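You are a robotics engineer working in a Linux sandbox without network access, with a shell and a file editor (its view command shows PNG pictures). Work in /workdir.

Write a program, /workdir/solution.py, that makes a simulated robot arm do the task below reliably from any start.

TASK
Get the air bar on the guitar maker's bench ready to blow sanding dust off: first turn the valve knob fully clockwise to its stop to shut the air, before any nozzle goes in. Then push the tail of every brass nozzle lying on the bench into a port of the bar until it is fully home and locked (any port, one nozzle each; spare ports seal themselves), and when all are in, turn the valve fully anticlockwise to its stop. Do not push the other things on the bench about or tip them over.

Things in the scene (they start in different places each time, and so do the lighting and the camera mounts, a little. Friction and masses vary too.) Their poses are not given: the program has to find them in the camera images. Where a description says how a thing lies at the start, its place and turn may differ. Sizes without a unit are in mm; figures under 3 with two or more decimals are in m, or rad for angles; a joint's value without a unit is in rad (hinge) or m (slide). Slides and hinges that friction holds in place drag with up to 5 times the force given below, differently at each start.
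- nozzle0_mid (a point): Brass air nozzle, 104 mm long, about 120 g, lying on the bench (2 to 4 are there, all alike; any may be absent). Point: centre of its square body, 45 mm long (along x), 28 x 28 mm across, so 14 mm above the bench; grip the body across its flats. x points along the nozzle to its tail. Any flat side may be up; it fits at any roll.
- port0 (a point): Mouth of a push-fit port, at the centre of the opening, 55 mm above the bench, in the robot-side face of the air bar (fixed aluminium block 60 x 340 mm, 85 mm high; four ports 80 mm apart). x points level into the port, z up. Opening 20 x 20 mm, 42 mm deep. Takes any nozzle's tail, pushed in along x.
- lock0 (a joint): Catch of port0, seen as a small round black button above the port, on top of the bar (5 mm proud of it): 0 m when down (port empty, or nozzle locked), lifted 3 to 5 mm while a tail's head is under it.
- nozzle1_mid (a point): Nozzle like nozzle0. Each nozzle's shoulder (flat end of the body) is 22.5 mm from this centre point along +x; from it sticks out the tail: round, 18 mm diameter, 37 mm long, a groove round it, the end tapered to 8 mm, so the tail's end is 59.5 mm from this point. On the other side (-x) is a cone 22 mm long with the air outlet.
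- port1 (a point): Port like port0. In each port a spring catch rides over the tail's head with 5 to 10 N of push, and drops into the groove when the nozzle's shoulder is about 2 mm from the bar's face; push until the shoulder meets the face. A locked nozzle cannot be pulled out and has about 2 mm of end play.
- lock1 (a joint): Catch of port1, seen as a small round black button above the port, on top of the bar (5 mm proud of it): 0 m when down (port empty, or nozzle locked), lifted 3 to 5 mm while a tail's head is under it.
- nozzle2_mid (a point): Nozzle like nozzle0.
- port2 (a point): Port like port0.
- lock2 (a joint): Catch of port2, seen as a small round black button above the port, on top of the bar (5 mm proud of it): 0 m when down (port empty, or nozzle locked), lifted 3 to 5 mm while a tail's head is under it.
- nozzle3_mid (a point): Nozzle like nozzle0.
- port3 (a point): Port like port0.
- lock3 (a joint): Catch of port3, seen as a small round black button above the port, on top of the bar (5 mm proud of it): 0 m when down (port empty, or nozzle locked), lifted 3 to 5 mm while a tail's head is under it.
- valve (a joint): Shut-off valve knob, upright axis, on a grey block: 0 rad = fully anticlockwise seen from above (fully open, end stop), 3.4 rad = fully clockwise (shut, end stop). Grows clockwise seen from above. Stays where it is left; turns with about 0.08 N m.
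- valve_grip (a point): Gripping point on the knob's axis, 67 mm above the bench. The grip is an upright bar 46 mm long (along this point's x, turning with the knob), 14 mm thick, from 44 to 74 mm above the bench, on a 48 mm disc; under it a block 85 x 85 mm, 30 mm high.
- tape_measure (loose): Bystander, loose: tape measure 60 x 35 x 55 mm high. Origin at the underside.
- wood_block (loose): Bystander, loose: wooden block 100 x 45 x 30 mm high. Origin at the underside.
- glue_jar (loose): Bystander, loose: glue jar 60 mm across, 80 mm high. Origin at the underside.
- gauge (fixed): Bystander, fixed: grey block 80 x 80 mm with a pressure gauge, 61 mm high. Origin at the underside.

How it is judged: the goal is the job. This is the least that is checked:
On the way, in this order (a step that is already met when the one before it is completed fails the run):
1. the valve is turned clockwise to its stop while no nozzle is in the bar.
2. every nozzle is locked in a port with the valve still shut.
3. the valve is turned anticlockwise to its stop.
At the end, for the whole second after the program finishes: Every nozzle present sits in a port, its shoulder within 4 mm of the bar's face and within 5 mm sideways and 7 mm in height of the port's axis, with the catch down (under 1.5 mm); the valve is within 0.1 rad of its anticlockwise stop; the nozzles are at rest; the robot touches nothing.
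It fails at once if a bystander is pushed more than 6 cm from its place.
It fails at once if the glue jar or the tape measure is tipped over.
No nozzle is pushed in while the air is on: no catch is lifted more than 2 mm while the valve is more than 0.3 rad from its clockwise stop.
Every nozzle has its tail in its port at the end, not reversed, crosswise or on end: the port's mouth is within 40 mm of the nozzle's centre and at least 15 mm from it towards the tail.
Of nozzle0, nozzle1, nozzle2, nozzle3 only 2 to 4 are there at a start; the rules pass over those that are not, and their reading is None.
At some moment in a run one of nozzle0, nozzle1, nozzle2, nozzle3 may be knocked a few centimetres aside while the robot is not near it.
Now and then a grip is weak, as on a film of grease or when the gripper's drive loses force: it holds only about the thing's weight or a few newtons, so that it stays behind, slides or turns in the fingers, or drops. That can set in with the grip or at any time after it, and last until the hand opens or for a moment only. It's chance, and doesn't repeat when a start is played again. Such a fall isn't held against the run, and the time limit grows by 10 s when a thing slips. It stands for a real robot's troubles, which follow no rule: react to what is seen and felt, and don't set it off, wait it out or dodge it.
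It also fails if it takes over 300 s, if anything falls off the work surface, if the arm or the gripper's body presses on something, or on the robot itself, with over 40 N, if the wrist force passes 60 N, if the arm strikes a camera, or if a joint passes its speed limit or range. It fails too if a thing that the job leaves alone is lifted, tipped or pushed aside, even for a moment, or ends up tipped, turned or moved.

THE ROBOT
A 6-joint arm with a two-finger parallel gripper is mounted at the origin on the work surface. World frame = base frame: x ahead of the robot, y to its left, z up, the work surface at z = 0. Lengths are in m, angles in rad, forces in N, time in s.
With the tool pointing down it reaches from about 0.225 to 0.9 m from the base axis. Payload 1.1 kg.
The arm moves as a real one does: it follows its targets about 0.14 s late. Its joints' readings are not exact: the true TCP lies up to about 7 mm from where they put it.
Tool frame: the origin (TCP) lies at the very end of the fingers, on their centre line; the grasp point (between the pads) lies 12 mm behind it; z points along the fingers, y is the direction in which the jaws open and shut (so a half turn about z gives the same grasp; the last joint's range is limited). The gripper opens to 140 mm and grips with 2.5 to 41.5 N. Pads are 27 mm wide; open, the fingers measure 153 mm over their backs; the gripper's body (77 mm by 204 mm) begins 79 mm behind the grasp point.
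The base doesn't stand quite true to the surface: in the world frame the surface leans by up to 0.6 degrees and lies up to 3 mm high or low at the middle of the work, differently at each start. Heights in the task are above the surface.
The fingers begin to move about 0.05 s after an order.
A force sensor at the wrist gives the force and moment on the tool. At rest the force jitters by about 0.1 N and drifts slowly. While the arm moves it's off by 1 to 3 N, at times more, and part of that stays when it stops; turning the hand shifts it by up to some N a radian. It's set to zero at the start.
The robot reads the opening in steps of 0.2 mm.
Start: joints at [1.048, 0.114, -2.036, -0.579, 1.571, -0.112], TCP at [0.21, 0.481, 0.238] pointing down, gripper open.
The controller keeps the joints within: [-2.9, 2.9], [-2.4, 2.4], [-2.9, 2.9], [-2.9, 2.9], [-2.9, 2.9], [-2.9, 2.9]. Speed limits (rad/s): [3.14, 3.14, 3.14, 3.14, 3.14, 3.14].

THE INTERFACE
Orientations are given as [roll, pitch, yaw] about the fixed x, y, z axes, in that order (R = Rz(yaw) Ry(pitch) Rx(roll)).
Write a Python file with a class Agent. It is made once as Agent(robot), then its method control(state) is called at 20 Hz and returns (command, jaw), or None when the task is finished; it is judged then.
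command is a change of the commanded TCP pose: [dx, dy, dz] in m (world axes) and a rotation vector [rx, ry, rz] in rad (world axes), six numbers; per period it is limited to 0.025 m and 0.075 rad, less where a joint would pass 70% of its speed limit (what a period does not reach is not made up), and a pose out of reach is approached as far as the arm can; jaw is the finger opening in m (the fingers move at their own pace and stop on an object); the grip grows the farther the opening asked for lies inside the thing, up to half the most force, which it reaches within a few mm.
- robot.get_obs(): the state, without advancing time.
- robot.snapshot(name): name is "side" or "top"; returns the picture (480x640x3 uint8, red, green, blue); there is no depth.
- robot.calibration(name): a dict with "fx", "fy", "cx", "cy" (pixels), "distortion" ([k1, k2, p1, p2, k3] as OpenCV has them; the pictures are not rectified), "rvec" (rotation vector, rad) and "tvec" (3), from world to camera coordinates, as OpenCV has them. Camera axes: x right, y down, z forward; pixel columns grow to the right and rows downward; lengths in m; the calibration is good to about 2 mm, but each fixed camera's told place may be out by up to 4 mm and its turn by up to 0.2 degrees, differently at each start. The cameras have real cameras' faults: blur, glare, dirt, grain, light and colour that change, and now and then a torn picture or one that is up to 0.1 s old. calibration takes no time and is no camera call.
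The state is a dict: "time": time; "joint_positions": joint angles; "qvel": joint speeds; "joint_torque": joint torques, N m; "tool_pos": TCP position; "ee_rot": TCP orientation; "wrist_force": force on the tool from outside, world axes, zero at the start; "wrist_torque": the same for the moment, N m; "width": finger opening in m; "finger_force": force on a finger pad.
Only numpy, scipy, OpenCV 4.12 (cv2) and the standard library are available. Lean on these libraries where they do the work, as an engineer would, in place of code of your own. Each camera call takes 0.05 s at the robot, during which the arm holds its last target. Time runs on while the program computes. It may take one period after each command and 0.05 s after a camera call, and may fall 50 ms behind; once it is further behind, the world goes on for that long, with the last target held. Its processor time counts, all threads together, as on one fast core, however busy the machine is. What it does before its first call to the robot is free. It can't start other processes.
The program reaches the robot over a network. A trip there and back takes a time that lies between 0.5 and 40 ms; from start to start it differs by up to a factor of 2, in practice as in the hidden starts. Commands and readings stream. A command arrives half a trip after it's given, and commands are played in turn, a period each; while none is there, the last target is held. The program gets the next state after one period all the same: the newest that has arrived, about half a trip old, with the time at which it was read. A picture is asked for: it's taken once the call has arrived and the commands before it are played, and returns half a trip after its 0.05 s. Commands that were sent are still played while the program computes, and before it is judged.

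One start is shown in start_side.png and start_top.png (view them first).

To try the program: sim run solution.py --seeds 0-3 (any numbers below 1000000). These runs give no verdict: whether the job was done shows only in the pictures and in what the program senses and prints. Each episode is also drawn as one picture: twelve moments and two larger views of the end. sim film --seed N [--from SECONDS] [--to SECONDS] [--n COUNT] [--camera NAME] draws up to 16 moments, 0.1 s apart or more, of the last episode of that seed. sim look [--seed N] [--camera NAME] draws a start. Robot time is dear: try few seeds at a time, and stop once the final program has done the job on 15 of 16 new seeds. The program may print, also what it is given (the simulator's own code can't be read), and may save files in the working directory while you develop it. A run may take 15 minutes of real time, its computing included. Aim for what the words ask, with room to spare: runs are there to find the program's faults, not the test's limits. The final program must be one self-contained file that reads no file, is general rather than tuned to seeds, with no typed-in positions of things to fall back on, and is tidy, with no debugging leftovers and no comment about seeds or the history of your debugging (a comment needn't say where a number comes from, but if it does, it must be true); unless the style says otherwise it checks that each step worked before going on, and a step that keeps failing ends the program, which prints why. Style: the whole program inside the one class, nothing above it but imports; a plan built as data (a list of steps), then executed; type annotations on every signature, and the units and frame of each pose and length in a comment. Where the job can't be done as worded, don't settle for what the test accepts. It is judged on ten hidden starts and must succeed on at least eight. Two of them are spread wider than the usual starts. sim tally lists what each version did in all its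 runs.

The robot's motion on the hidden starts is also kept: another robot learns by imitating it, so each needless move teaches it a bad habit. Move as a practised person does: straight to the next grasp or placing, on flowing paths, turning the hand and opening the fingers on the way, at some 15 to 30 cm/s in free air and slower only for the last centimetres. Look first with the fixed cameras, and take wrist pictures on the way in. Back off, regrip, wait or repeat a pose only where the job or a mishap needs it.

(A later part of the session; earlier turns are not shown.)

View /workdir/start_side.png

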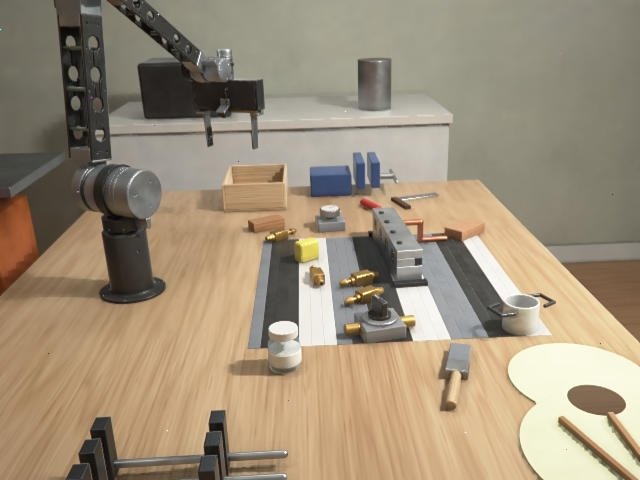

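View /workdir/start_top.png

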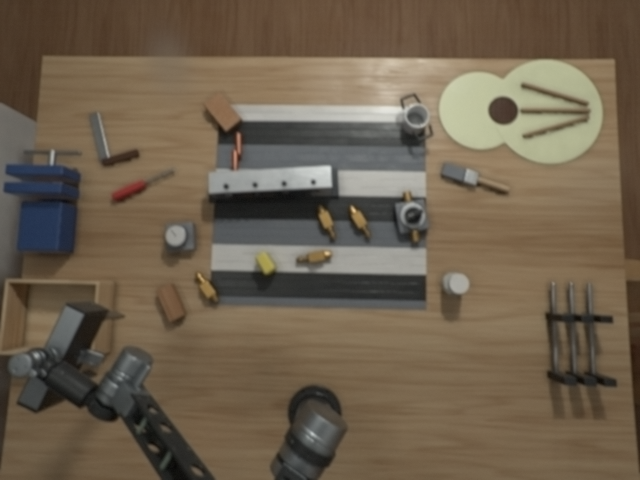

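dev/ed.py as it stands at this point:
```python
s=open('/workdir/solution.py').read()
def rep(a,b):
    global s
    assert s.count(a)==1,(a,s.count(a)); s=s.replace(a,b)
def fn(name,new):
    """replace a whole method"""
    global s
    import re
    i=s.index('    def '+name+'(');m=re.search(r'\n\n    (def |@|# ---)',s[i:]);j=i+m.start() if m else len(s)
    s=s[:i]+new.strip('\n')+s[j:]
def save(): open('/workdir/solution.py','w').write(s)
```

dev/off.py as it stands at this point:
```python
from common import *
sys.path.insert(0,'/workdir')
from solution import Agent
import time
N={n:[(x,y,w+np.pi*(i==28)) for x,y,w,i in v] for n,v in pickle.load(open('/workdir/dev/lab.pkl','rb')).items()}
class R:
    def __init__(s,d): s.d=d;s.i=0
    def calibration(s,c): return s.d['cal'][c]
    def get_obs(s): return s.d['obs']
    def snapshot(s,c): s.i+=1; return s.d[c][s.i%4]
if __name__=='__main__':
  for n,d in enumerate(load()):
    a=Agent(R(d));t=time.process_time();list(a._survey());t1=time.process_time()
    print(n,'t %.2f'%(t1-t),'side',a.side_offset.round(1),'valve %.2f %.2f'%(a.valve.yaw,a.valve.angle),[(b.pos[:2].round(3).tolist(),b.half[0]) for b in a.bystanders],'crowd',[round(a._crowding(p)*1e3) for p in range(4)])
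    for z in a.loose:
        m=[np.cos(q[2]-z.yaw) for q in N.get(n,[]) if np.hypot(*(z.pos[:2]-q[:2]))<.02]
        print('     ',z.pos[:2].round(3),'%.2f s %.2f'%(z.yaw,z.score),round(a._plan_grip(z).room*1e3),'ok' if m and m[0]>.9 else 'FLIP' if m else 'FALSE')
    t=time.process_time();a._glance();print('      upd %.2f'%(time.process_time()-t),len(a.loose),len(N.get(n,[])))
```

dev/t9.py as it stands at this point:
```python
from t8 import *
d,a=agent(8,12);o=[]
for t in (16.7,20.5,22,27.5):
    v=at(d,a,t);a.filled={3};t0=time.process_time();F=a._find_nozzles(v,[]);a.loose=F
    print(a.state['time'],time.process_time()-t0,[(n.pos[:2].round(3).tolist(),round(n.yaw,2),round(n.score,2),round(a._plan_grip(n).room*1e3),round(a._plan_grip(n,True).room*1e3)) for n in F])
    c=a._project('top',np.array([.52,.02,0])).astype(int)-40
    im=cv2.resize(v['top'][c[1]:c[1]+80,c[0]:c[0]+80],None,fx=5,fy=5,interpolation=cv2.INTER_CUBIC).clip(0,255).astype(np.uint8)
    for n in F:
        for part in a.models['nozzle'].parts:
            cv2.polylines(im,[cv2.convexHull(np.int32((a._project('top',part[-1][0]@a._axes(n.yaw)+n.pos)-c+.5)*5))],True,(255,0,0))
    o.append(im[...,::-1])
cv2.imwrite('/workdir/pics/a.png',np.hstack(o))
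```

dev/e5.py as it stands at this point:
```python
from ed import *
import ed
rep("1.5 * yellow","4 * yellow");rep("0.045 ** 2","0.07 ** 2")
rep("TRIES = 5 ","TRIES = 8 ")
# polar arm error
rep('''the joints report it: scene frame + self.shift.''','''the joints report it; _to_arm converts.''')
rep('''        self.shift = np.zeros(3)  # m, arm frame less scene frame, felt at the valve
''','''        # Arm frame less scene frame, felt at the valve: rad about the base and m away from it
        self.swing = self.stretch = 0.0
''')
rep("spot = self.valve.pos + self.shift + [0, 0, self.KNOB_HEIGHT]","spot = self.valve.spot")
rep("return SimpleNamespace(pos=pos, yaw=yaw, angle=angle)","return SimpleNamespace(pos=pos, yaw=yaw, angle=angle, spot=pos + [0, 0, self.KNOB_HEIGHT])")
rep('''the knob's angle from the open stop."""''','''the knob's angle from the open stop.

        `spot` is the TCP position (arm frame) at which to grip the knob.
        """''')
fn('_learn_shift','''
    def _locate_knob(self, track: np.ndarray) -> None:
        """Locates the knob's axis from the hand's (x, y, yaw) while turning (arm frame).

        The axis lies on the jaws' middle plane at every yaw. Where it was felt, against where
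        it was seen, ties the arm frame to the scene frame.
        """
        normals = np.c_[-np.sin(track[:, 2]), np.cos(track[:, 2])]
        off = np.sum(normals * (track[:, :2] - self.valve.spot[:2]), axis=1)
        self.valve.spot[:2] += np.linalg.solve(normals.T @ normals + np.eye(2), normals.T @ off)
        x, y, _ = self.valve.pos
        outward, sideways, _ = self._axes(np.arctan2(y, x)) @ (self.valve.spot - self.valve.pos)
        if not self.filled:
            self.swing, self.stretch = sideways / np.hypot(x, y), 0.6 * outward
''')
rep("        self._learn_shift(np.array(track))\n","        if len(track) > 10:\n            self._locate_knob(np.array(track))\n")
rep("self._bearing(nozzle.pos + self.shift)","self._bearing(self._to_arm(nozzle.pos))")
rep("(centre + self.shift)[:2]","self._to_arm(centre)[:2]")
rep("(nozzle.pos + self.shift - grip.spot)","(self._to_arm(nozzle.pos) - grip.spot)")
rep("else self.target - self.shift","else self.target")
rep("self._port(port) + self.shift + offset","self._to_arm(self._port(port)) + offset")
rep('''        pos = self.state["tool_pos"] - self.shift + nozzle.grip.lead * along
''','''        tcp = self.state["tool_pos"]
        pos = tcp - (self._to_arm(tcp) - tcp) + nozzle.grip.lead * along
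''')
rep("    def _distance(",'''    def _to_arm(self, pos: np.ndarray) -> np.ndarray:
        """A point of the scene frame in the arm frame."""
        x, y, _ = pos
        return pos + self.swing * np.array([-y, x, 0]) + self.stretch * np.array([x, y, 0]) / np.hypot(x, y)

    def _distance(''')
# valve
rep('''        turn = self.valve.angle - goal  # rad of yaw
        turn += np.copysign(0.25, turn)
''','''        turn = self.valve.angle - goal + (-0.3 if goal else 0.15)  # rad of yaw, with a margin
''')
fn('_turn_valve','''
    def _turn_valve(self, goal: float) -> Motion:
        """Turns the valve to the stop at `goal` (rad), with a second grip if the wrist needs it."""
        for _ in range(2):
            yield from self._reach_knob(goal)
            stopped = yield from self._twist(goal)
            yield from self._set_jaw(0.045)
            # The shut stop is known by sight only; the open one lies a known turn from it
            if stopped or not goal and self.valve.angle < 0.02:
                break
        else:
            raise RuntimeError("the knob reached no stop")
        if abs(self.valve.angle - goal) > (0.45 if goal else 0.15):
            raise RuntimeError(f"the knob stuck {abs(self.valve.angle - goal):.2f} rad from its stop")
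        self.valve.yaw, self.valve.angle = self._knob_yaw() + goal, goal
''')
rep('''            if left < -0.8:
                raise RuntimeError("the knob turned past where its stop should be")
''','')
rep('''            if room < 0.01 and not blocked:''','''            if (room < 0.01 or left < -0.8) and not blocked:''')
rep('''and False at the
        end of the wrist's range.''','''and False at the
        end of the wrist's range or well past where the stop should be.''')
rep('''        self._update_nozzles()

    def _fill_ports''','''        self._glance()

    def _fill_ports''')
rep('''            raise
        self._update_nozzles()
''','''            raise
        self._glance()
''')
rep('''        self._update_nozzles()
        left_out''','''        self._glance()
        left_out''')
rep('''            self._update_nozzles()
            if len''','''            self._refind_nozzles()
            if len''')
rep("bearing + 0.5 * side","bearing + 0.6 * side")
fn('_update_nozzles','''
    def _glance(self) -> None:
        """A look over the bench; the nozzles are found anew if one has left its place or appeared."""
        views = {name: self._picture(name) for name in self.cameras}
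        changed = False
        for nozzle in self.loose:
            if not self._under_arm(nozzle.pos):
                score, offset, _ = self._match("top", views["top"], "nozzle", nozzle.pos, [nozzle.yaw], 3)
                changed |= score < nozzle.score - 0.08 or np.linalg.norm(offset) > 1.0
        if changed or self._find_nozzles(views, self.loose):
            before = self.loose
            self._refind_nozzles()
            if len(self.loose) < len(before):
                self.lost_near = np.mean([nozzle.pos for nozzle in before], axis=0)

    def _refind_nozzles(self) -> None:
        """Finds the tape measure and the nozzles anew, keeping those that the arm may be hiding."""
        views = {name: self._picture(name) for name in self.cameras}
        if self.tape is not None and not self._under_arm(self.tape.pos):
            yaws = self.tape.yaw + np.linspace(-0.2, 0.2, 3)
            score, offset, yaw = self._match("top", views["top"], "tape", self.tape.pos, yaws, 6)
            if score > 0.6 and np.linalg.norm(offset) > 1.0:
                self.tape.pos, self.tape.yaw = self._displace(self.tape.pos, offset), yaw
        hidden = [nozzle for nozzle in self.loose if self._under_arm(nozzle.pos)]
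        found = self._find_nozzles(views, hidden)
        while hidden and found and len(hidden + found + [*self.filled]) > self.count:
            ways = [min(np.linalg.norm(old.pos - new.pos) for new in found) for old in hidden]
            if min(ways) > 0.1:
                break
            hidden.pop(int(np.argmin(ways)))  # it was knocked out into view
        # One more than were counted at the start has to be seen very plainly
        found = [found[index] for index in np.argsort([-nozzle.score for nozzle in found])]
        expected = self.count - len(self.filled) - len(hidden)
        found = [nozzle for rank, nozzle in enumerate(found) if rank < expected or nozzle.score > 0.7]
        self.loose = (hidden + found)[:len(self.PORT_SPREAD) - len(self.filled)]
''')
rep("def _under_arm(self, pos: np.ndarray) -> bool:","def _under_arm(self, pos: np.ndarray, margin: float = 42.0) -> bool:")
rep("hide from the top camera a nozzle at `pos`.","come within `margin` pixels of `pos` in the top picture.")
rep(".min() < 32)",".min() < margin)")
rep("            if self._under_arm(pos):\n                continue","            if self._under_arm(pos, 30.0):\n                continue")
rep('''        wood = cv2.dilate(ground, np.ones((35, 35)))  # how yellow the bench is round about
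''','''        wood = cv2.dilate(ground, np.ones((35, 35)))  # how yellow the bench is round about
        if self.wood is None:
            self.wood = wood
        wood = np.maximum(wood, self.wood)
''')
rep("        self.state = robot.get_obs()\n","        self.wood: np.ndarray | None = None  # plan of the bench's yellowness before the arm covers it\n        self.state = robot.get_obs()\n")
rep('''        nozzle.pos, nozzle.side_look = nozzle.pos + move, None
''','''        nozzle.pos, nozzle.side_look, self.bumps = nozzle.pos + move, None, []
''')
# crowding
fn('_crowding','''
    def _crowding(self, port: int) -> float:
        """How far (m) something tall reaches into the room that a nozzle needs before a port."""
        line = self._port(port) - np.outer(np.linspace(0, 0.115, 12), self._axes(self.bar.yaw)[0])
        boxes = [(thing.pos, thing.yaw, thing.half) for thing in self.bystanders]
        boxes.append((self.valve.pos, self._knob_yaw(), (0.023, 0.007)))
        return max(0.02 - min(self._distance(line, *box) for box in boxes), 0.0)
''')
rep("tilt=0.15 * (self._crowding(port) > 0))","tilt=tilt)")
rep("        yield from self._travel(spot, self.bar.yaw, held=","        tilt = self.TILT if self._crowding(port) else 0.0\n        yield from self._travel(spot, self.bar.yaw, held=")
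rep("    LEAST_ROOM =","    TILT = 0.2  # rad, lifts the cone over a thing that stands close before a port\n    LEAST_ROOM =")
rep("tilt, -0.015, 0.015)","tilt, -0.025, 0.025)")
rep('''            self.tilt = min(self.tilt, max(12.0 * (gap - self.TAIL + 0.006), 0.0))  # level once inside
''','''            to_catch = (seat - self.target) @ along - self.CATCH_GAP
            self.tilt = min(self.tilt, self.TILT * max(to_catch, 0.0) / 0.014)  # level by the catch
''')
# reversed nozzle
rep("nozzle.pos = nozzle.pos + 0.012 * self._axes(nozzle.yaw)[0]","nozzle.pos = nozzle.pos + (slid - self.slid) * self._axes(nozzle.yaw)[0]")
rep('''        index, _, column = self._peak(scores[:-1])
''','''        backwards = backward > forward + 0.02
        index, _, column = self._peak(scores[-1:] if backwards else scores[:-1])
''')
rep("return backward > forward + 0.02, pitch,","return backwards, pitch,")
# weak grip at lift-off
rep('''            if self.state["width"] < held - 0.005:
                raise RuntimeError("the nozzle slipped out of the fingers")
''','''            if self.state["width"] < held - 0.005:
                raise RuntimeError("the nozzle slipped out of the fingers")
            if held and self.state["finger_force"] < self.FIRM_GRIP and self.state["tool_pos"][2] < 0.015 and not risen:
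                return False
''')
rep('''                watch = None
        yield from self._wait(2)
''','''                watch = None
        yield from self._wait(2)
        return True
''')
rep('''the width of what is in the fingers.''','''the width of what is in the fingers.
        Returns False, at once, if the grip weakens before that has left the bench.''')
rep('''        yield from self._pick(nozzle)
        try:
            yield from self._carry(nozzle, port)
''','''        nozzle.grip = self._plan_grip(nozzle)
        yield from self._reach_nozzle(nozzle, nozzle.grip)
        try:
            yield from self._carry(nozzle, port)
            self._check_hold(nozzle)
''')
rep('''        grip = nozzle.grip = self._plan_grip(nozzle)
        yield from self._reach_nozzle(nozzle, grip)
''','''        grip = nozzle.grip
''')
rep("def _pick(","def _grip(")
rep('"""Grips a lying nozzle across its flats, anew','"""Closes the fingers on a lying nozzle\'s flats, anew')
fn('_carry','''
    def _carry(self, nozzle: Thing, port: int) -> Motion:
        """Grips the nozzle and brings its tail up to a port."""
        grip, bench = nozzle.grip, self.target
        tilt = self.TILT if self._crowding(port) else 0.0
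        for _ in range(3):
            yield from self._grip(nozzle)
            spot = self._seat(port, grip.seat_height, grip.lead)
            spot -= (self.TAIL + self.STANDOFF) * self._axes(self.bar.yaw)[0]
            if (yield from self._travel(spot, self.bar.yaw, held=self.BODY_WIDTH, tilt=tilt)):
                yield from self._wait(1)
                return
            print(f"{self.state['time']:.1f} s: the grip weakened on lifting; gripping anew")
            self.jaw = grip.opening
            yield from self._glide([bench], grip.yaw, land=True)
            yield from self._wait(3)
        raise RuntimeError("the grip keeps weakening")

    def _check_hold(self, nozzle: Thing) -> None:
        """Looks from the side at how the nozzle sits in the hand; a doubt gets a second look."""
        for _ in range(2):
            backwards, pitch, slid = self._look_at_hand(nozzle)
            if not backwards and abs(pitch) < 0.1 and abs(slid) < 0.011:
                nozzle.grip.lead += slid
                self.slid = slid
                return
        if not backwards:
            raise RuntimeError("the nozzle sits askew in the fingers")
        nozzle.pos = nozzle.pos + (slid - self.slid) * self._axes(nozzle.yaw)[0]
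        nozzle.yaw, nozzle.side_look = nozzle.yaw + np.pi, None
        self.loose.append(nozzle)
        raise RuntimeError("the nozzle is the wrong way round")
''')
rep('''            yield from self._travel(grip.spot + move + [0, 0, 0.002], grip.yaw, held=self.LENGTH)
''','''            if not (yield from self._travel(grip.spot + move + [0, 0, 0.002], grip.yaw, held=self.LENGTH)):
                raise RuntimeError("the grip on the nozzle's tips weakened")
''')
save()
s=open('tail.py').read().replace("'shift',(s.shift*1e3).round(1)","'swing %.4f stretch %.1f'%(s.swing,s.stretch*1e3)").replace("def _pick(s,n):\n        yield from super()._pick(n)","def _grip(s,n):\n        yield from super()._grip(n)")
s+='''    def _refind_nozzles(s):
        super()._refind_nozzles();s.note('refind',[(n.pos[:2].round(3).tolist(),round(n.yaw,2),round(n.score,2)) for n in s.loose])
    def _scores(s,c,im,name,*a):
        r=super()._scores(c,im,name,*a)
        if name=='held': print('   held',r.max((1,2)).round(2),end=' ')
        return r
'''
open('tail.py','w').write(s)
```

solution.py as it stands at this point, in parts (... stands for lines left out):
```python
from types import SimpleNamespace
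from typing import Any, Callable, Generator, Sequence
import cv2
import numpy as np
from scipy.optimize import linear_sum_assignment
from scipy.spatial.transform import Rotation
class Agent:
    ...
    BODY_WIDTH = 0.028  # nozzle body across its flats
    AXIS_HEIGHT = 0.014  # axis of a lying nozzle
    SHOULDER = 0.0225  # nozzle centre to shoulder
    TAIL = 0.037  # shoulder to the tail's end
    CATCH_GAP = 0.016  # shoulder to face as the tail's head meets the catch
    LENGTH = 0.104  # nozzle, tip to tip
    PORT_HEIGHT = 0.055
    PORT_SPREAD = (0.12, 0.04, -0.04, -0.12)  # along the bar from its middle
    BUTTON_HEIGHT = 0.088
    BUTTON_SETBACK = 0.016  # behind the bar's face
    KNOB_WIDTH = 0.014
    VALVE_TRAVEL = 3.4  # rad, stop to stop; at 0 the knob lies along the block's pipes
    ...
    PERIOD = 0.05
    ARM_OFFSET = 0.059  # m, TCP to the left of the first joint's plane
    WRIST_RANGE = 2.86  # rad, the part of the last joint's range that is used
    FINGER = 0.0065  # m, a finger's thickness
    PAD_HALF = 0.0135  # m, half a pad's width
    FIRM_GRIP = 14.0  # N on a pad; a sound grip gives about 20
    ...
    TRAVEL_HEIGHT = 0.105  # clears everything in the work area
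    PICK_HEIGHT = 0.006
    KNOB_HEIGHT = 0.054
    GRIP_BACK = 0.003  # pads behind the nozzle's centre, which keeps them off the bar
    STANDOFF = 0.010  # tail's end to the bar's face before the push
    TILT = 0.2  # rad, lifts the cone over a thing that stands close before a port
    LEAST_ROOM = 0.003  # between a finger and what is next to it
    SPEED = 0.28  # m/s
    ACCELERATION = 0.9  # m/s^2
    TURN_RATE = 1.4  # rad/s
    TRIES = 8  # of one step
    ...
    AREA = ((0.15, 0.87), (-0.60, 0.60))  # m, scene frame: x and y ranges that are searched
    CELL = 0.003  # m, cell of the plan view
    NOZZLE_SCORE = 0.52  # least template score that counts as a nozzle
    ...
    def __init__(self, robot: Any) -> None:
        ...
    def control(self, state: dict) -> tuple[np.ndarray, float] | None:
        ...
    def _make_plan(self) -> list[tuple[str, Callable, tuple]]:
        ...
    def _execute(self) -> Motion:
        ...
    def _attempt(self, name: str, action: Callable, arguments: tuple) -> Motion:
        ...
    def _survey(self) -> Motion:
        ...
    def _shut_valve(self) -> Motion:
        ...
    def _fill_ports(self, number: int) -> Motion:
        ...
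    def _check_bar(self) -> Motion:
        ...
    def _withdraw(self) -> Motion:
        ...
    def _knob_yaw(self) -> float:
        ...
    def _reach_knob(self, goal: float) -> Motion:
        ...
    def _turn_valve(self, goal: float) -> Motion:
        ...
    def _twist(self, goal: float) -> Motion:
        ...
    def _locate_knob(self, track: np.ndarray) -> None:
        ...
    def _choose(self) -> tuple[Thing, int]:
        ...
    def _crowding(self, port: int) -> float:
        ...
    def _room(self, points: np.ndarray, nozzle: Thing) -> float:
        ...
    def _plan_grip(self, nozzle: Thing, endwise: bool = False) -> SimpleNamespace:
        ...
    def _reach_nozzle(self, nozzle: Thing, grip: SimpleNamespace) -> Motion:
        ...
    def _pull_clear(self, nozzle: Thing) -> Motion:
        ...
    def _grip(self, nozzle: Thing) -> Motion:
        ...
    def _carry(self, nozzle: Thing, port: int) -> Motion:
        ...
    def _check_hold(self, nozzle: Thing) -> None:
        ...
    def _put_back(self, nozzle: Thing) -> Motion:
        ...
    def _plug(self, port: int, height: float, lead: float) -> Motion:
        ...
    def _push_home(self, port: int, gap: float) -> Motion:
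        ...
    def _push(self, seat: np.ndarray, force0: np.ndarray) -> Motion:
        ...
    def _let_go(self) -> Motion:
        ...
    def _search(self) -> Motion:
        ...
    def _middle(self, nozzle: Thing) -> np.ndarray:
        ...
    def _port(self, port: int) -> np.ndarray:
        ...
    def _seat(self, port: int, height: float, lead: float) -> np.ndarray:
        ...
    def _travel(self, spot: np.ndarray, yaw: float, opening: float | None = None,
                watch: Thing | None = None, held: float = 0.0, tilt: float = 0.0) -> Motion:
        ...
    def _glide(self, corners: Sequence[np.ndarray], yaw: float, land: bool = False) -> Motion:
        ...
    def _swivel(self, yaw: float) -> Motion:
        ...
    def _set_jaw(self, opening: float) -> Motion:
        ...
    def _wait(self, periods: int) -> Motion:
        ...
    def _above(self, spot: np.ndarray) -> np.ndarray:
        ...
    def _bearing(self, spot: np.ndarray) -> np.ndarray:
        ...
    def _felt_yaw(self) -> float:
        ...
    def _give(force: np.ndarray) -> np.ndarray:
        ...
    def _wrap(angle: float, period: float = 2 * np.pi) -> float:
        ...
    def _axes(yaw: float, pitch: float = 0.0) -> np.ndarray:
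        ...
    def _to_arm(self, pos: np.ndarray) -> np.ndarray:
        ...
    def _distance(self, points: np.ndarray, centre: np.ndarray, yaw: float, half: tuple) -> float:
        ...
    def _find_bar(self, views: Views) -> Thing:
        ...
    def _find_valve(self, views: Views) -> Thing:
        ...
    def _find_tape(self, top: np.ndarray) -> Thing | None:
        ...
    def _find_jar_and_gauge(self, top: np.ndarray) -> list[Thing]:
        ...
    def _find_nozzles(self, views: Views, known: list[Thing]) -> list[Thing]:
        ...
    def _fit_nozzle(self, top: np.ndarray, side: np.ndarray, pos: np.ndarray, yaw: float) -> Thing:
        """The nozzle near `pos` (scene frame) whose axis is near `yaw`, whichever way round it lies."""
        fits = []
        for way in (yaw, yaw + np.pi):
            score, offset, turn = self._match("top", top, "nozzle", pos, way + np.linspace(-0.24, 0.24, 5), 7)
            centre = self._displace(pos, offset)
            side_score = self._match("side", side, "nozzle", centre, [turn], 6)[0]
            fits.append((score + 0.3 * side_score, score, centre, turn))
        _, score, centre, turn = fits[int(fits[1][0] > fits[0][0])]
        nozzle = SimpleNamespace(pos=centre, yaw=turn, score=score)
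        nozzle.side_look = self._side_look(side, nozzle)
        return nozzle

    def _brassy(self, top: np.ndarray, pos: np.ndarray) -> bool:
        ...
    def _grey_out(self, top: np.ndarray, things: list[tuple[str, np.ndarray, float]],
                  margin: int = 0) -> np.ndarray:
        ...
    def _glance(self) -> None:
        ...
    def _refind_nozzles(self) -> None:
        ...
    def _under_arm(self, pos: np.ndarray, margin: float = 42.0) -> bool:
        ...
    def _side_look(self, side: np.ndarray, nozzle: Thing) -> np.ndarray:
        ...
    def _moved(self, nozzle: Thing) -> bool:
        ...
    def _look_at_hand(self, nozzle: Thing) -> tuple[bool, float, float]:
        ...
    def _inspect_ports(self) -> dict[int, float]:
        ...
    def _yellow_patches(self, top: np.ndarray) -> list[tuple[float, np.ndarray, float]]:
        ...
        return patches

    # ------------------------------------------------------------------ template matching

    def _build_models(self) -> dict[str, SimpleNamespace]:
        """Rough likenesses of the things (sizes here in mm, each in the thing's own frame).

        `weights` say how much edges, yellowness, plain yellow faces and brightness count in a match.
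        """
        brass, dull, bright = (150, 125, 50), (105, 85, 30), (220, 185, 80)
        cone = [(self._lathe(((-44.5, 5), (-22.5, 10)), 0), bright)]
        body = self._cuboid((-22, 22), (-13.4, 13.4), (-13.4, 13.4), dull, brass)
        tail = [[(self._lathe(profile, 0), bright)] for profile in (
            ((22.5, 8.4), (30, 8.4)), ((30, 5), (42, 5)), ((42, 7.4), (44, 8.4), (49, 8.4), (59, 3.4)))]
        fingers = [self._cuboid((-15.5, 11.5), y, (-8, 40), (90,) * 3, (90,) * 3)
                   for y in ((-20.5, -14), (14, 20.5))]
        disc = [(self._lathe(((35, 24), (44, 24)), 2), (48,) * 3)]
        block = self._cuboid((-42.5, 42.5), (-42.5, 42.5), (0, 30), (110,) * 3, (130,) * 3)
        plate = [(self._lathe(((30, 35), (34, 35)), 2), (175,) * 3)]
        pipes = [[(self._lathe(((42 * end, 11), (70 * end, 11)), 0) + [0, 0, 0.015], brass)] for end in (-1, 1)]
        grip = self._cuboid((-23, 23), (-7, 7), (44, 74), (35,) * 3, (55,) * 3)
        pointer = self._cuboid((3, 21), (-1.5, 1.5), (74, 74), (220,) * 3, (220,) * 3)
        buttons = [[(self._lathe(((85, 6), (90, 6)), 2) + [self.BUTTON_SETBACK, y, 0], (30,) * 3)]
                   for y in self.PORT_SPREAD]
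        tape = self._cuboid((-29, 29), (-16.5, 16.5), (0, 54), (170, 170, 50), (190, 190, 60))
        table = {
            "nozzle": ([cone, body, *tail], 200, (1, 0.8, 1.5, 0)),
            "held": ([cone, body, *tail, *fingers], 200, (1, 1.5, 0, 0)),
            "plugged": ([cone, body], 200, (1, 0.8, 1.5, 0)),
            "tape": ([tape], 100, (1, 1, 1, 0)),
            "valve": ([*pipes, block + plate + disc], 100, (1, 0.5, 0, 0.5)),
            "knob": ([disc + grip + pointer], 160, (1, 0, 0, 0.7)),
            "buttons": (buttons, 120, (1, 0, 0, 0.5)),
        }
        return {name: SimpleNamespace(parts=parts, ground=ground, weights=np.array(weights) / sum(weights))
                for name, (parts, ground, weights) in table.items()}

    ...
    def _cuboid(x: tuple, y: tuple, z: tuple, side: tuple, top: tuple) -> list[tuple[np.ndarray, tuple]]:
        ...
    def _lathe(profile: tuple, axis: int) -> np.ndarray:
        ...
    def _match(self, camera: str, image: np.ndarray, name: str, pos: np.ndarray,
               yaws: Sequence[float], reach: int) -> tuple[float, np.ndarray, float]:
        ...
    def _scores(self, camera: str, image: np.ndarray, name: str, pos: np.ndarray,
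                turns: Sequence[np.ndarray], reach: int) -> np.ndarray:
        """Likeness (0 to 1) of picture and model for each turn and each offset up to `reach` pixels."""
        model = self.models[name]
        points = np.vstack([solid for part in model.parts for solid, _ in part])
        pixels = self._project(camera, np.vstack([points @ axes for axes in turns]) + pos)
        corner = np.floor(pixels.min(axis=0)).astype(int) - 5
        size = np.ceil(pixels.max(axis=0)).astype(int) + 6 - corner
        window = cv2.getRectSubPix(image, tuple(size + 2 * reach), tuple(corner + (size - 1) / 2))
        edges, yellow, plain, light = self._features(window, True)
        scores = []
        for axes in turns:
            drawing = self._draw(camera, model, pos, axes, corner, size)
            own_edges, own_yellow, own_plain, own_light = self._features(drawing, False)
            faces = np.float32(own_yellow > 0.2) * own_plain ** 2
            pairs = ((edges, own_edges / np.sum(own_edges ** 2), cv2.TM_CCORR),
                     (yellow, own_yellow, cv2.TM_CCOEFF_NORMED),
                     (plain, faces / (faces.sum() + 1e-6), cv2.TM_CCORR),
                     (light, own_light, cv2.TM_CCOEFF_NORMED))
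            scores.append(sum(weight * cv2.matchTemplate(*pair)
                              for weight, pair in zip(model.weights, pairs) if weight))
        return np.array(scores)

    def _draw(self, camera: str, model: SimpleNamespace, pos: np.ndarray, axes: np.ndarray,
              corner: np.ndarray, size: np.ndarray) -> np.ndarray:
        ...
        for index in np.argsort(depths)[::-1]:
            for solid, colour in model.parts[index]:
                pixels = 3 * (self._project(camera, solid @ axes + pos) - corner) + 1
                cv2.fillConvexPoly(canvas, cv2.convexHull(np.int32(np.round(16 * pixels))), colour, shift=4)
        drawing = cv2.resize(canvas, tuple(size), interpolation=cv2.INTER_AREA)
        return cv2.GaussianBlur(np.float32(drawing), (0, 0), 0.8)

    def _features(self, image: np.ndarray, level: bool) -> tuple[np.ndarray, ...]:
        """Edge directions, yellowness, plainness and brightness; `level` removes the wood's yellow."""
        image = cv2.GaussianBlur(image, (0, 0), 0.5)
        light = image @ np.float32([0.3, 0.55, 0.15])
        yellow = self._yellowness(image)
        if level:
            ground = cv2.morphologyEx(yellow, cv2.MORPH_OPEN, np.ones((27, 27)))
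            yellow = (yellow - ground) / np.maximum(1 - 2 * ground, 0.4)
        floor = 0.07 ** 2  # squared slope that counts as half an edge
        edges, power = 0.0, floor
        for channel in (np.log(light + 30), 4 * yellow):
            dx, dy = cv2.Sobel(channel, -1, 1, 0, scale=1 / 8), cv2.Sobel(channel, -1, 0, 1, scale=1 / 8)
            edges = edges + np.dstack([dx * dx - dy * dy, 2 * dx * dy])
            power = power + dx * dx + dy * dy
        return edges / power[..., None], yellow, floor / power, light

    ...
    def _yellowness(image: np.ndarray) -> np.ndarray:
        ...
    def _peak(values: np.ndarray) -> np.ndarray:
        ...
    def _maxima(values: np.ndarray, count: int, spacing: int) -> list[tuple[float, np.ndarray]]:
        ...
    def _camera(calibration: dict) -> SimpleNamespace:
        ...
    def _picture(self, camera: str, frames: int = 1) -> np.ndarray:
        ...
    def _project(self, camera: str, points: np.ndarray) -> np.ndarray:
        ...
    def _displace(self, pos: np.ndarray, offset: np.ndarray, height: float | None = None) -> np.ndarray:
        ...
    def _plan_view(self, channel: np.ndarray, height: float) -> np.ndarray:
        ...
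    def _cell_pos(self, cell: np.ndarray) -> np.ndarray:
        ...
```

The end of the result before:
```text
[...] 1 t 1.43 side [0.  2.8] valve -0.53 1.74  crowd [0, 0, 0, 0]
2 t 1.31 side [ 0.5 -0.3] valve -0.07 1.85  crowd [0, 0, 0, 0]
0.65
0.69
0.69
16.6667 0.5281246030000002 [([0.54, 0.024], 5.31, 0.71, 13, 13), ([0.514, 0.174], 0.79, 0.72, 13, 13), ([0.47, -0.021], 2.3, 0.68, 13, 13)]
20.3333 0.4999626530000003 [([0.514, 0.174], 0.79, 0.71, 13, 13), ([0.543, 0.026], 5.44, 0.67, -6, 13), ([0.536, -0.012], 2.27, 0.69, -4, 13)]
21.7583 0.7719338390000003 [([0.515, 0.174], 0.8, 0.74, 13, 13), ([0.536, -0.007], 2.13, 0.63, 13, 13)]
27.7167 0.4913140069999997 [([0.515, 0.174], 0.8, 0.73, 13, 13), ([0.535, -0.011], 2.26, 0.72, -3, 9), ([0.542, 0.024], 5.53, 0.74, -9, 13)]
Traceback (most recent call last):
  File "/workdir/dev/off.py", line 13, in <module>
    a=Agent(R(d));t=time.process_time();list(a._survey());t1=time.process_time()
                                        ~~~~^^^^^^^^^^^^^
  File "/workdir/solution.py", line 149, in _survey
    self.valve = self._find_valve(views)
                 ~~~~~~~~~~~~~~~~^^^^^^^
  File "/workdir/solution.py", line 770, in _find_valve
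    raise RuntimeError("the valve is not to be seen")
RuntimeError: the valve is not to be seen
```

```bash
cd /workdir/dev; cat > e6.py <<'E'
from ed import *
rep("0.07 ** 2","0.045 ** 2")
rep("for channel in (np.log(light + 30), 4 * yellow):","for channel in (gains[0] * np.log(light + 30), gains[1] * yellow):")
rep("def _features(self, image: np.ndarray, level: bool)","def _features(self, image: np.ndarray, gains: tuple, level: bool)")
rep("self._features(window, True)","self._features(window, model.gains, True)")
rep("self._features(drawing, False)","self._features(drawing, model.gains, False)")
rep('''        return {name: SimpleNamespace(parts=parts, ground=ground, weights=np.array(weights) / sum(weights))
                for name, (parts, ground, weights) in table.items()}''','''        models = {name: SimpleNamespace(parts=parts, ground=ground, gains=(1.0, 1.5),
                                        weights=np.array(weights) / sum(weights))
                  for name, (parts, ground, weights) in table.items()}
        models["ends"].gains = (0.65, 2.6)  # mostly by colour, so that a shadow does not pass for a tail
        return models''')
rep('''            "held": (''','''            "ends": ([cone, body, *tail], 200, (1, 0.9, 2, 0)),
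            "held": (''')
rep('''brightness count in a match.
''','''brightness count in a match;
        `gains` how much brightness and yellowness count in an edge. `ground` is the grey behind.
''')
rep('''            side_score = self._match("side", side, "nozzle", centre, [turn], 6)[0]
            fits.append((score + 0.3 * side_score, score, centre, turn))''','''            vote = self._match("top", top, "ends", centre, [turn], 2)[0]
            vote += 0.3 * self._match("side", side, "ends", centre, [turn], 6)[0]
            fits.append((vote, score, centre, turn))''')
save()
E
python3 e6.py && { OMP_NUM_THREADS=1 python3 off.py > o.txt; grep -E "FALSE|FLIP" o.txt; grep upd o.txt | tr -d '\n'; echo; grep side o.txt | sed 's/\[(.*)\]//' ; grep ok o.txt | awk '{print $(NF-2)}' | sort | head -3; OMP_NUM_THREADS=1 python3 t9.py; }
cat > t14.py <<'E'
from off import *
for n,d in enumerate(load()):
    a=Agent(R(d));m=a._match;S=[]
    def mm(c,im,name,*k):
        r=m(c,im,name,*k)
        if name in('valve','tape','buttons'):S.append((name[0],round(r[0],2)))
        return r
    a._match=mm;list(a._survey());print(n,*S)
E
OMP_NUM_THREADS=1 python3 t14.py
```

```text
      upd 0.06 2 2      upd 0.08 4 4      upd 0.08 3 3      upd 0.09 3 3      upd 0.09 4 4      upd 0.07 3 3      upd 0.09 4 4      upd 0.07 2 2      upd 0.07 2 2      upd 0.08 3 3      upd 0.08 3 3      upd 0.07 2 2      upd 0.10 4 4      upd 0.07 4 4      upd 0.09 4 4      upd 0.06 2 2      upd 0.08 2 2      upd 0.08 3 3      upd 0.08 3 3      upd 0.07 3 3      upd 0.08 2 2      upd 0.08 4 4      upd 0.09 3 3      upd 0.07 2 2      upd 0.06 2 2      upd 0.09 4 4      upd 0.07 4 4      upd 0.07 2 2      upd 0.09 4 4      upd 0.08 3 3      upd 0.08 3 3      upd 0.07 2 2      upd 0.07 2 2      upd 0.08 4 4      upd 0.09 3 3      upd 0.09 4 4
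0 t 1.31 side [-1.6 -0.6] valve 0.51 1.21  crowd [0, 0, 0, 0]
1 t 1.52 side [-0.   2.8] valve -0.54 1.73  crowd [0, 0, 0, 0]
2 t 1.41 side [ 0.5 -0.3] valve -0.09 2.01  crowd [0, 0, 0, 0]
3 t 1.37 side [2.9 3.4] valve -0.00 1.92  crowd [0, 0, 0, 0]
4 t 1.29 side [-1.7  0. ] valve -0.39 1.70  crowd [0, 0, 0, 0]
5 t 1.37 side [ 0.4 -0.1] valve -0.55 1.89  crowd [0, 0, 5, 0]
6 t 1.48 side [ 1.1 -0.2] valve 0.25 1.99  crowd [0, 0, 0, 0]
7 t 1.14 side [-0.1  2.7] valve -0.45 1.29  crowd [0, 0, 0, 0]
8 t 1.27 side [-1.3 -0.7] valve 0.65 1.52  crowd [0, 0, 0, 0]
9 t 1.31 side [-3.9  1. ] valve 0.68 2.25  crowd [0, 0, 0, 0]
10 t 1.42 side [-0.5 -1.6] valve -0.03 1.89  crowd [0, 0, 0, 0]
11 t 1.29 side [ 2.3 -0.2] valve -0.75 1.34  crowd [0, 0, 0, 0]
12 t 1.79 side [-3.3 -0.9] valve -0.40 1.34  crowd [0, 0, 0, 0]
13 t 1.51 side [-1.7  0.6] valve -0.51 1.58  crowd [0, 0, 0, 0]
14 t 1.34 side [0.3 2.6] valve 0.34 1.91  crowd [0, 20, 0, 0]
15 t 1.18 side [0.7 2.6] valve -0.07 2.02  crowd [0, 0, 0, 12]
16 t 1.16 side [-0.8  0. ] valve -0.50 1.59  crowd [0, 0, 37, 0]
17 t 1.29 side [-0. -1.] valve 0.26 1.83  crowd [0, 0, 0, 0]
18 t 1.30 side [-0.2 -2.8] valve 0.36 2.10  crowd [0, 0, 0, 0]
19 t 1.16 side [1.2 0.9] valve -0.05 2.05  crowd [0, 0, 0, 0]
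20 t 1.13 side [-0.3  0.3] valve 0.41 1.63  crowd [0, 0, 0, 0]
21 t 1.48 side [-1.4  2.8] valve 0.06 1.46  crowd [0, 0, 0, 0]
22 t 1.37 side [-3.1 -0.8] valve -0.51 1.59  crowd [0, 0, 0, 0]
23 t 1.22 side [-0.3  1.5] valve 0.55 1.42  crowd [0, 0, 9, 0]
24 t 1.24 side [1.2 3.4] valve -0.16 1.23  crowd [0, 0, 0, 0]
25 t 1.41 side [ 3.1 -0.8] valve 0.18 1.93  crowd [0, 0, 0, 0]
26 t 1.45 side [-2.8 -0. ] valve -0.19 2.08  crowd [0, 0, 0, 0]
27 t 1.14 side [1.6 1.7] valve -0.39 1.53  crowd [0, 0, 0, 0]
28 t 1.43 side [0.6 0.2] valve -0.34 1.93  crowd [0, 0, 0, 0]
29 t 1.24 side [1.6 1.1] valve -0.46 1.46  crowd [0, 0, 0, 0]
30 t 1.35 side [-5.1  0.5] valve -0.04 1.53  crowd [0, 0, 0, 0]
31 t 1.25 side [0.8 0.4] valve 0.47 1.35  crowd [0, 0, 0, 0]
32 t 1.24 side [0.5 2.6] valve 0.43 1.65  crowd [0, 0, 0, 0]
33 t 1.49 side [ 1.3 -1.5] valve -0.32 1.95  crowd [0, 0, 0, 0]
34 t 1.31 side [2.1 1. ] valve 0.87 1.74  crowd [0, 0, 0, 0]
35 t 1.45 side [-1.   2.4] valve 0.16 1.74  crowd [0, 0, 0, 0]
0.63
0.63
0.64
16.6667 0.554890168 [([0.539, 0.024], 5.32, 0.74, 13, 13), ([0.514, 0.173], 0.79, 0.75, 13, 13), ([0.469, -0.022], 2.29, 0.67, 13, 13)]
20.3333 0.6099607970000003 [([0.514, 0.173], 0.79, 0.74, 13, 13), ([0.541, 0.024], 5.47, 0.76, -5, 11), ([0.534, -0.011], 2.29, 0.74, -4, 13)]
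21.7583 0.6206979800000001 [([0.514, 0.173], 0.8, 0.77, 13, 13), ([0.542, 0.025], 5.46, 0.75, -6, 11), ([0.534, -0.011], 2.27, 0.77, -4, 13)]
27.7167 0.6337464739999996 [([0.514, 0.173], 0.8, 0.77, 13, 13), ([0.543, 0.025], 5.51, 0.77, -8, 13), ([0.534, -0.011], 2.27, 0.77, -3, 12)]
0 ('b', 0.63) ('v', 0.48) ('v', 0.16) ('v', 0.08) ('v', 0.13) ('t', 0.72)
1 ('b', 0.54) ('v', 0.47) ('v', 0.14) ('v', 0.14) ('v', 0.11) ('t', 0.7)
2 ('b', 0.47) ('v', 0.49) ('v', 0.19) ('v', 0.11) ('v', 0.28) ('t', 0.69)
3 ('b', 0.52) ('v', 0.28) ('v', 0.18) ('v', 0.12) ('v', 0.12) ('t', 0.76)
4 ('b', 0.69) ('v', 0.49) ('v', 0.25) ('v', 0.17) ('v', 0.24) ('t', 0.68)
5 ('b', 0.52) ('v', 0.22) ('v', 0.49) ('v', 0.18) ('v', 0.22) ('t', 0.72)
6 ('b', 0.69) ('v', 0.47) ('v', 0.15) ('v', 0.15) ('v', 0.1) ('t', 0.73)
7 ('b', 0.53) ('v', 0.63) ('v', 0.17) ('v', 0.12) ('v', 0.13) ('t', 0.7)
8 ('b', 0.52) ('v', 0.52) ('v', 0.25) ('v', 0.1) ('v', 0.09) ('t', 0.7)
9 ('b', 0.5) ('v', 0.42) ('v', 0.14) ('v', 0.2) ('v', 0.14) ('t', 0.69)
10 ('b', 0.51) ('v', 0.47) ('v', 0.17) ('v', 0.14) ('v', 0.09) ('t', 0.72)
11 ('b', 0.52) ('v', 0.49) ('v', 0.15) ('v', 0.16) ('v', 0.15) ('t', 0.77)
12 ('b', 0.74) ('v', 0.42) ('v', 0.14) ('v', 0.14) ('v', 0.07) ('t', 0.78)
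13 ('b', 0.66) ('v', 0.46) ('v', 0.15) ('v', 0.13) ('v', 0.11) ('t', 0.76)
14 ('b', 0.36) ('v', 0.32) ('v', 0.18) ('v', 0.19) ('v', 0.14) ('t', 0.79)
15 ('b', 0.55) ('v', 0.54) ('v', 0.2) ('v', 0.14) ('v', 0.15) ('t', 0.73)
16 ('b', 0.67) ('v', 0.6) ('v', 0.27) ('v', 0.13) ('v', 0.09) ('t', 0.72)
17 ('b', 0.7) ('v', 0.5) ('v', 0.13) ('v', 0.15) ('v', 0.08) ('t', 0.71)
18 ('b', 0.59) ('v', 0.43) ('v', 0.15) ('v', 0.18) ('v', 0.14) ('t', 0.75)
19 ('b', 0.55) ('v', 0.59) ('v', 0.16) ('v', 0.14) ('v', 0.1) ('t', 0.76)
20 ('b', 0.54) ('v', 0.54) ('v', 0.13) ('v', 0.13) ('v', 0.05) ('t', 0.72)
21 ('b', 0.38) ('v', 0.42) ('v', 0.23) ('v', 0.14) ('v', 0.11) ('t', 0.72)
22 ('b', 0.77) ('v', 0.63) ('v', 0.13) ('v', 0.12) ('v', 0.14) ('t', 0.71)
23 ('b', 0.54) ('v', 0.5) ('v', 0.14) ('v', 0.13) ('v', 0.11) ('t', 0.67)
24 ('b', 0.56) ('v', 0.56) ('v', 0.1) ('v', 0.18) ('v', 0.12) ('t', 0.72)
25 ('b', 0.59) ('v', 0.36) ('v', 0.17) ('v', 0.12) ('v', 0.12) ('t', 0.75)
26 ('b', 0.44) ('v', 0.52) ('v', 0.16) ('v', 0.18) ('v', 0.14) ('t', 0.67)
27 ('b', 0.43) ('v', 0.32) ('v', 0.23) ('v', 0.13) ('v', 0.12) ('t', 0.73)
28 ('b', 0.68) ('v', 0.56) ('v', 0.09) ('v', 0.13) ('v', 0.19) ('t', 0.7)
29 ('b', 0.56) ('v', 0.41) ('v', 0.13) ('v', 0.17) ('v', 0.12) ('t', 0.77)
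30 ('b', 0.53) ('v', 0.43) ('v', 0.12) ('v', 0.13) ('v', 0.14) ('t', 0.72)
31 ('b', 0.73) ('v', 0.46) ('v', 0.15) ('v', 0.15) ('v', 0.13) ('t', 0.69)
32 ('b', 0.68) ('v', 0.58) ('v', 0.15) ('v', 0.24) ('v', 0.08) ('t', 0.78)
33 ('b', 0.73) ('v', 0.59) ('v', 0.13) ('v', 0.13) ('v', 0.12) ('t', 0.73)
34 ('b', 0.66) ('v', 0.5) ('v', 0.12) ('v', 0.09) ('v', 0.1) ('t', 0.72)
35 ('b', 0.57) ('v', 0.47) ('v', 0.16) ('v', 0.08) ('v', 0.26) ('t', 0.73)
```

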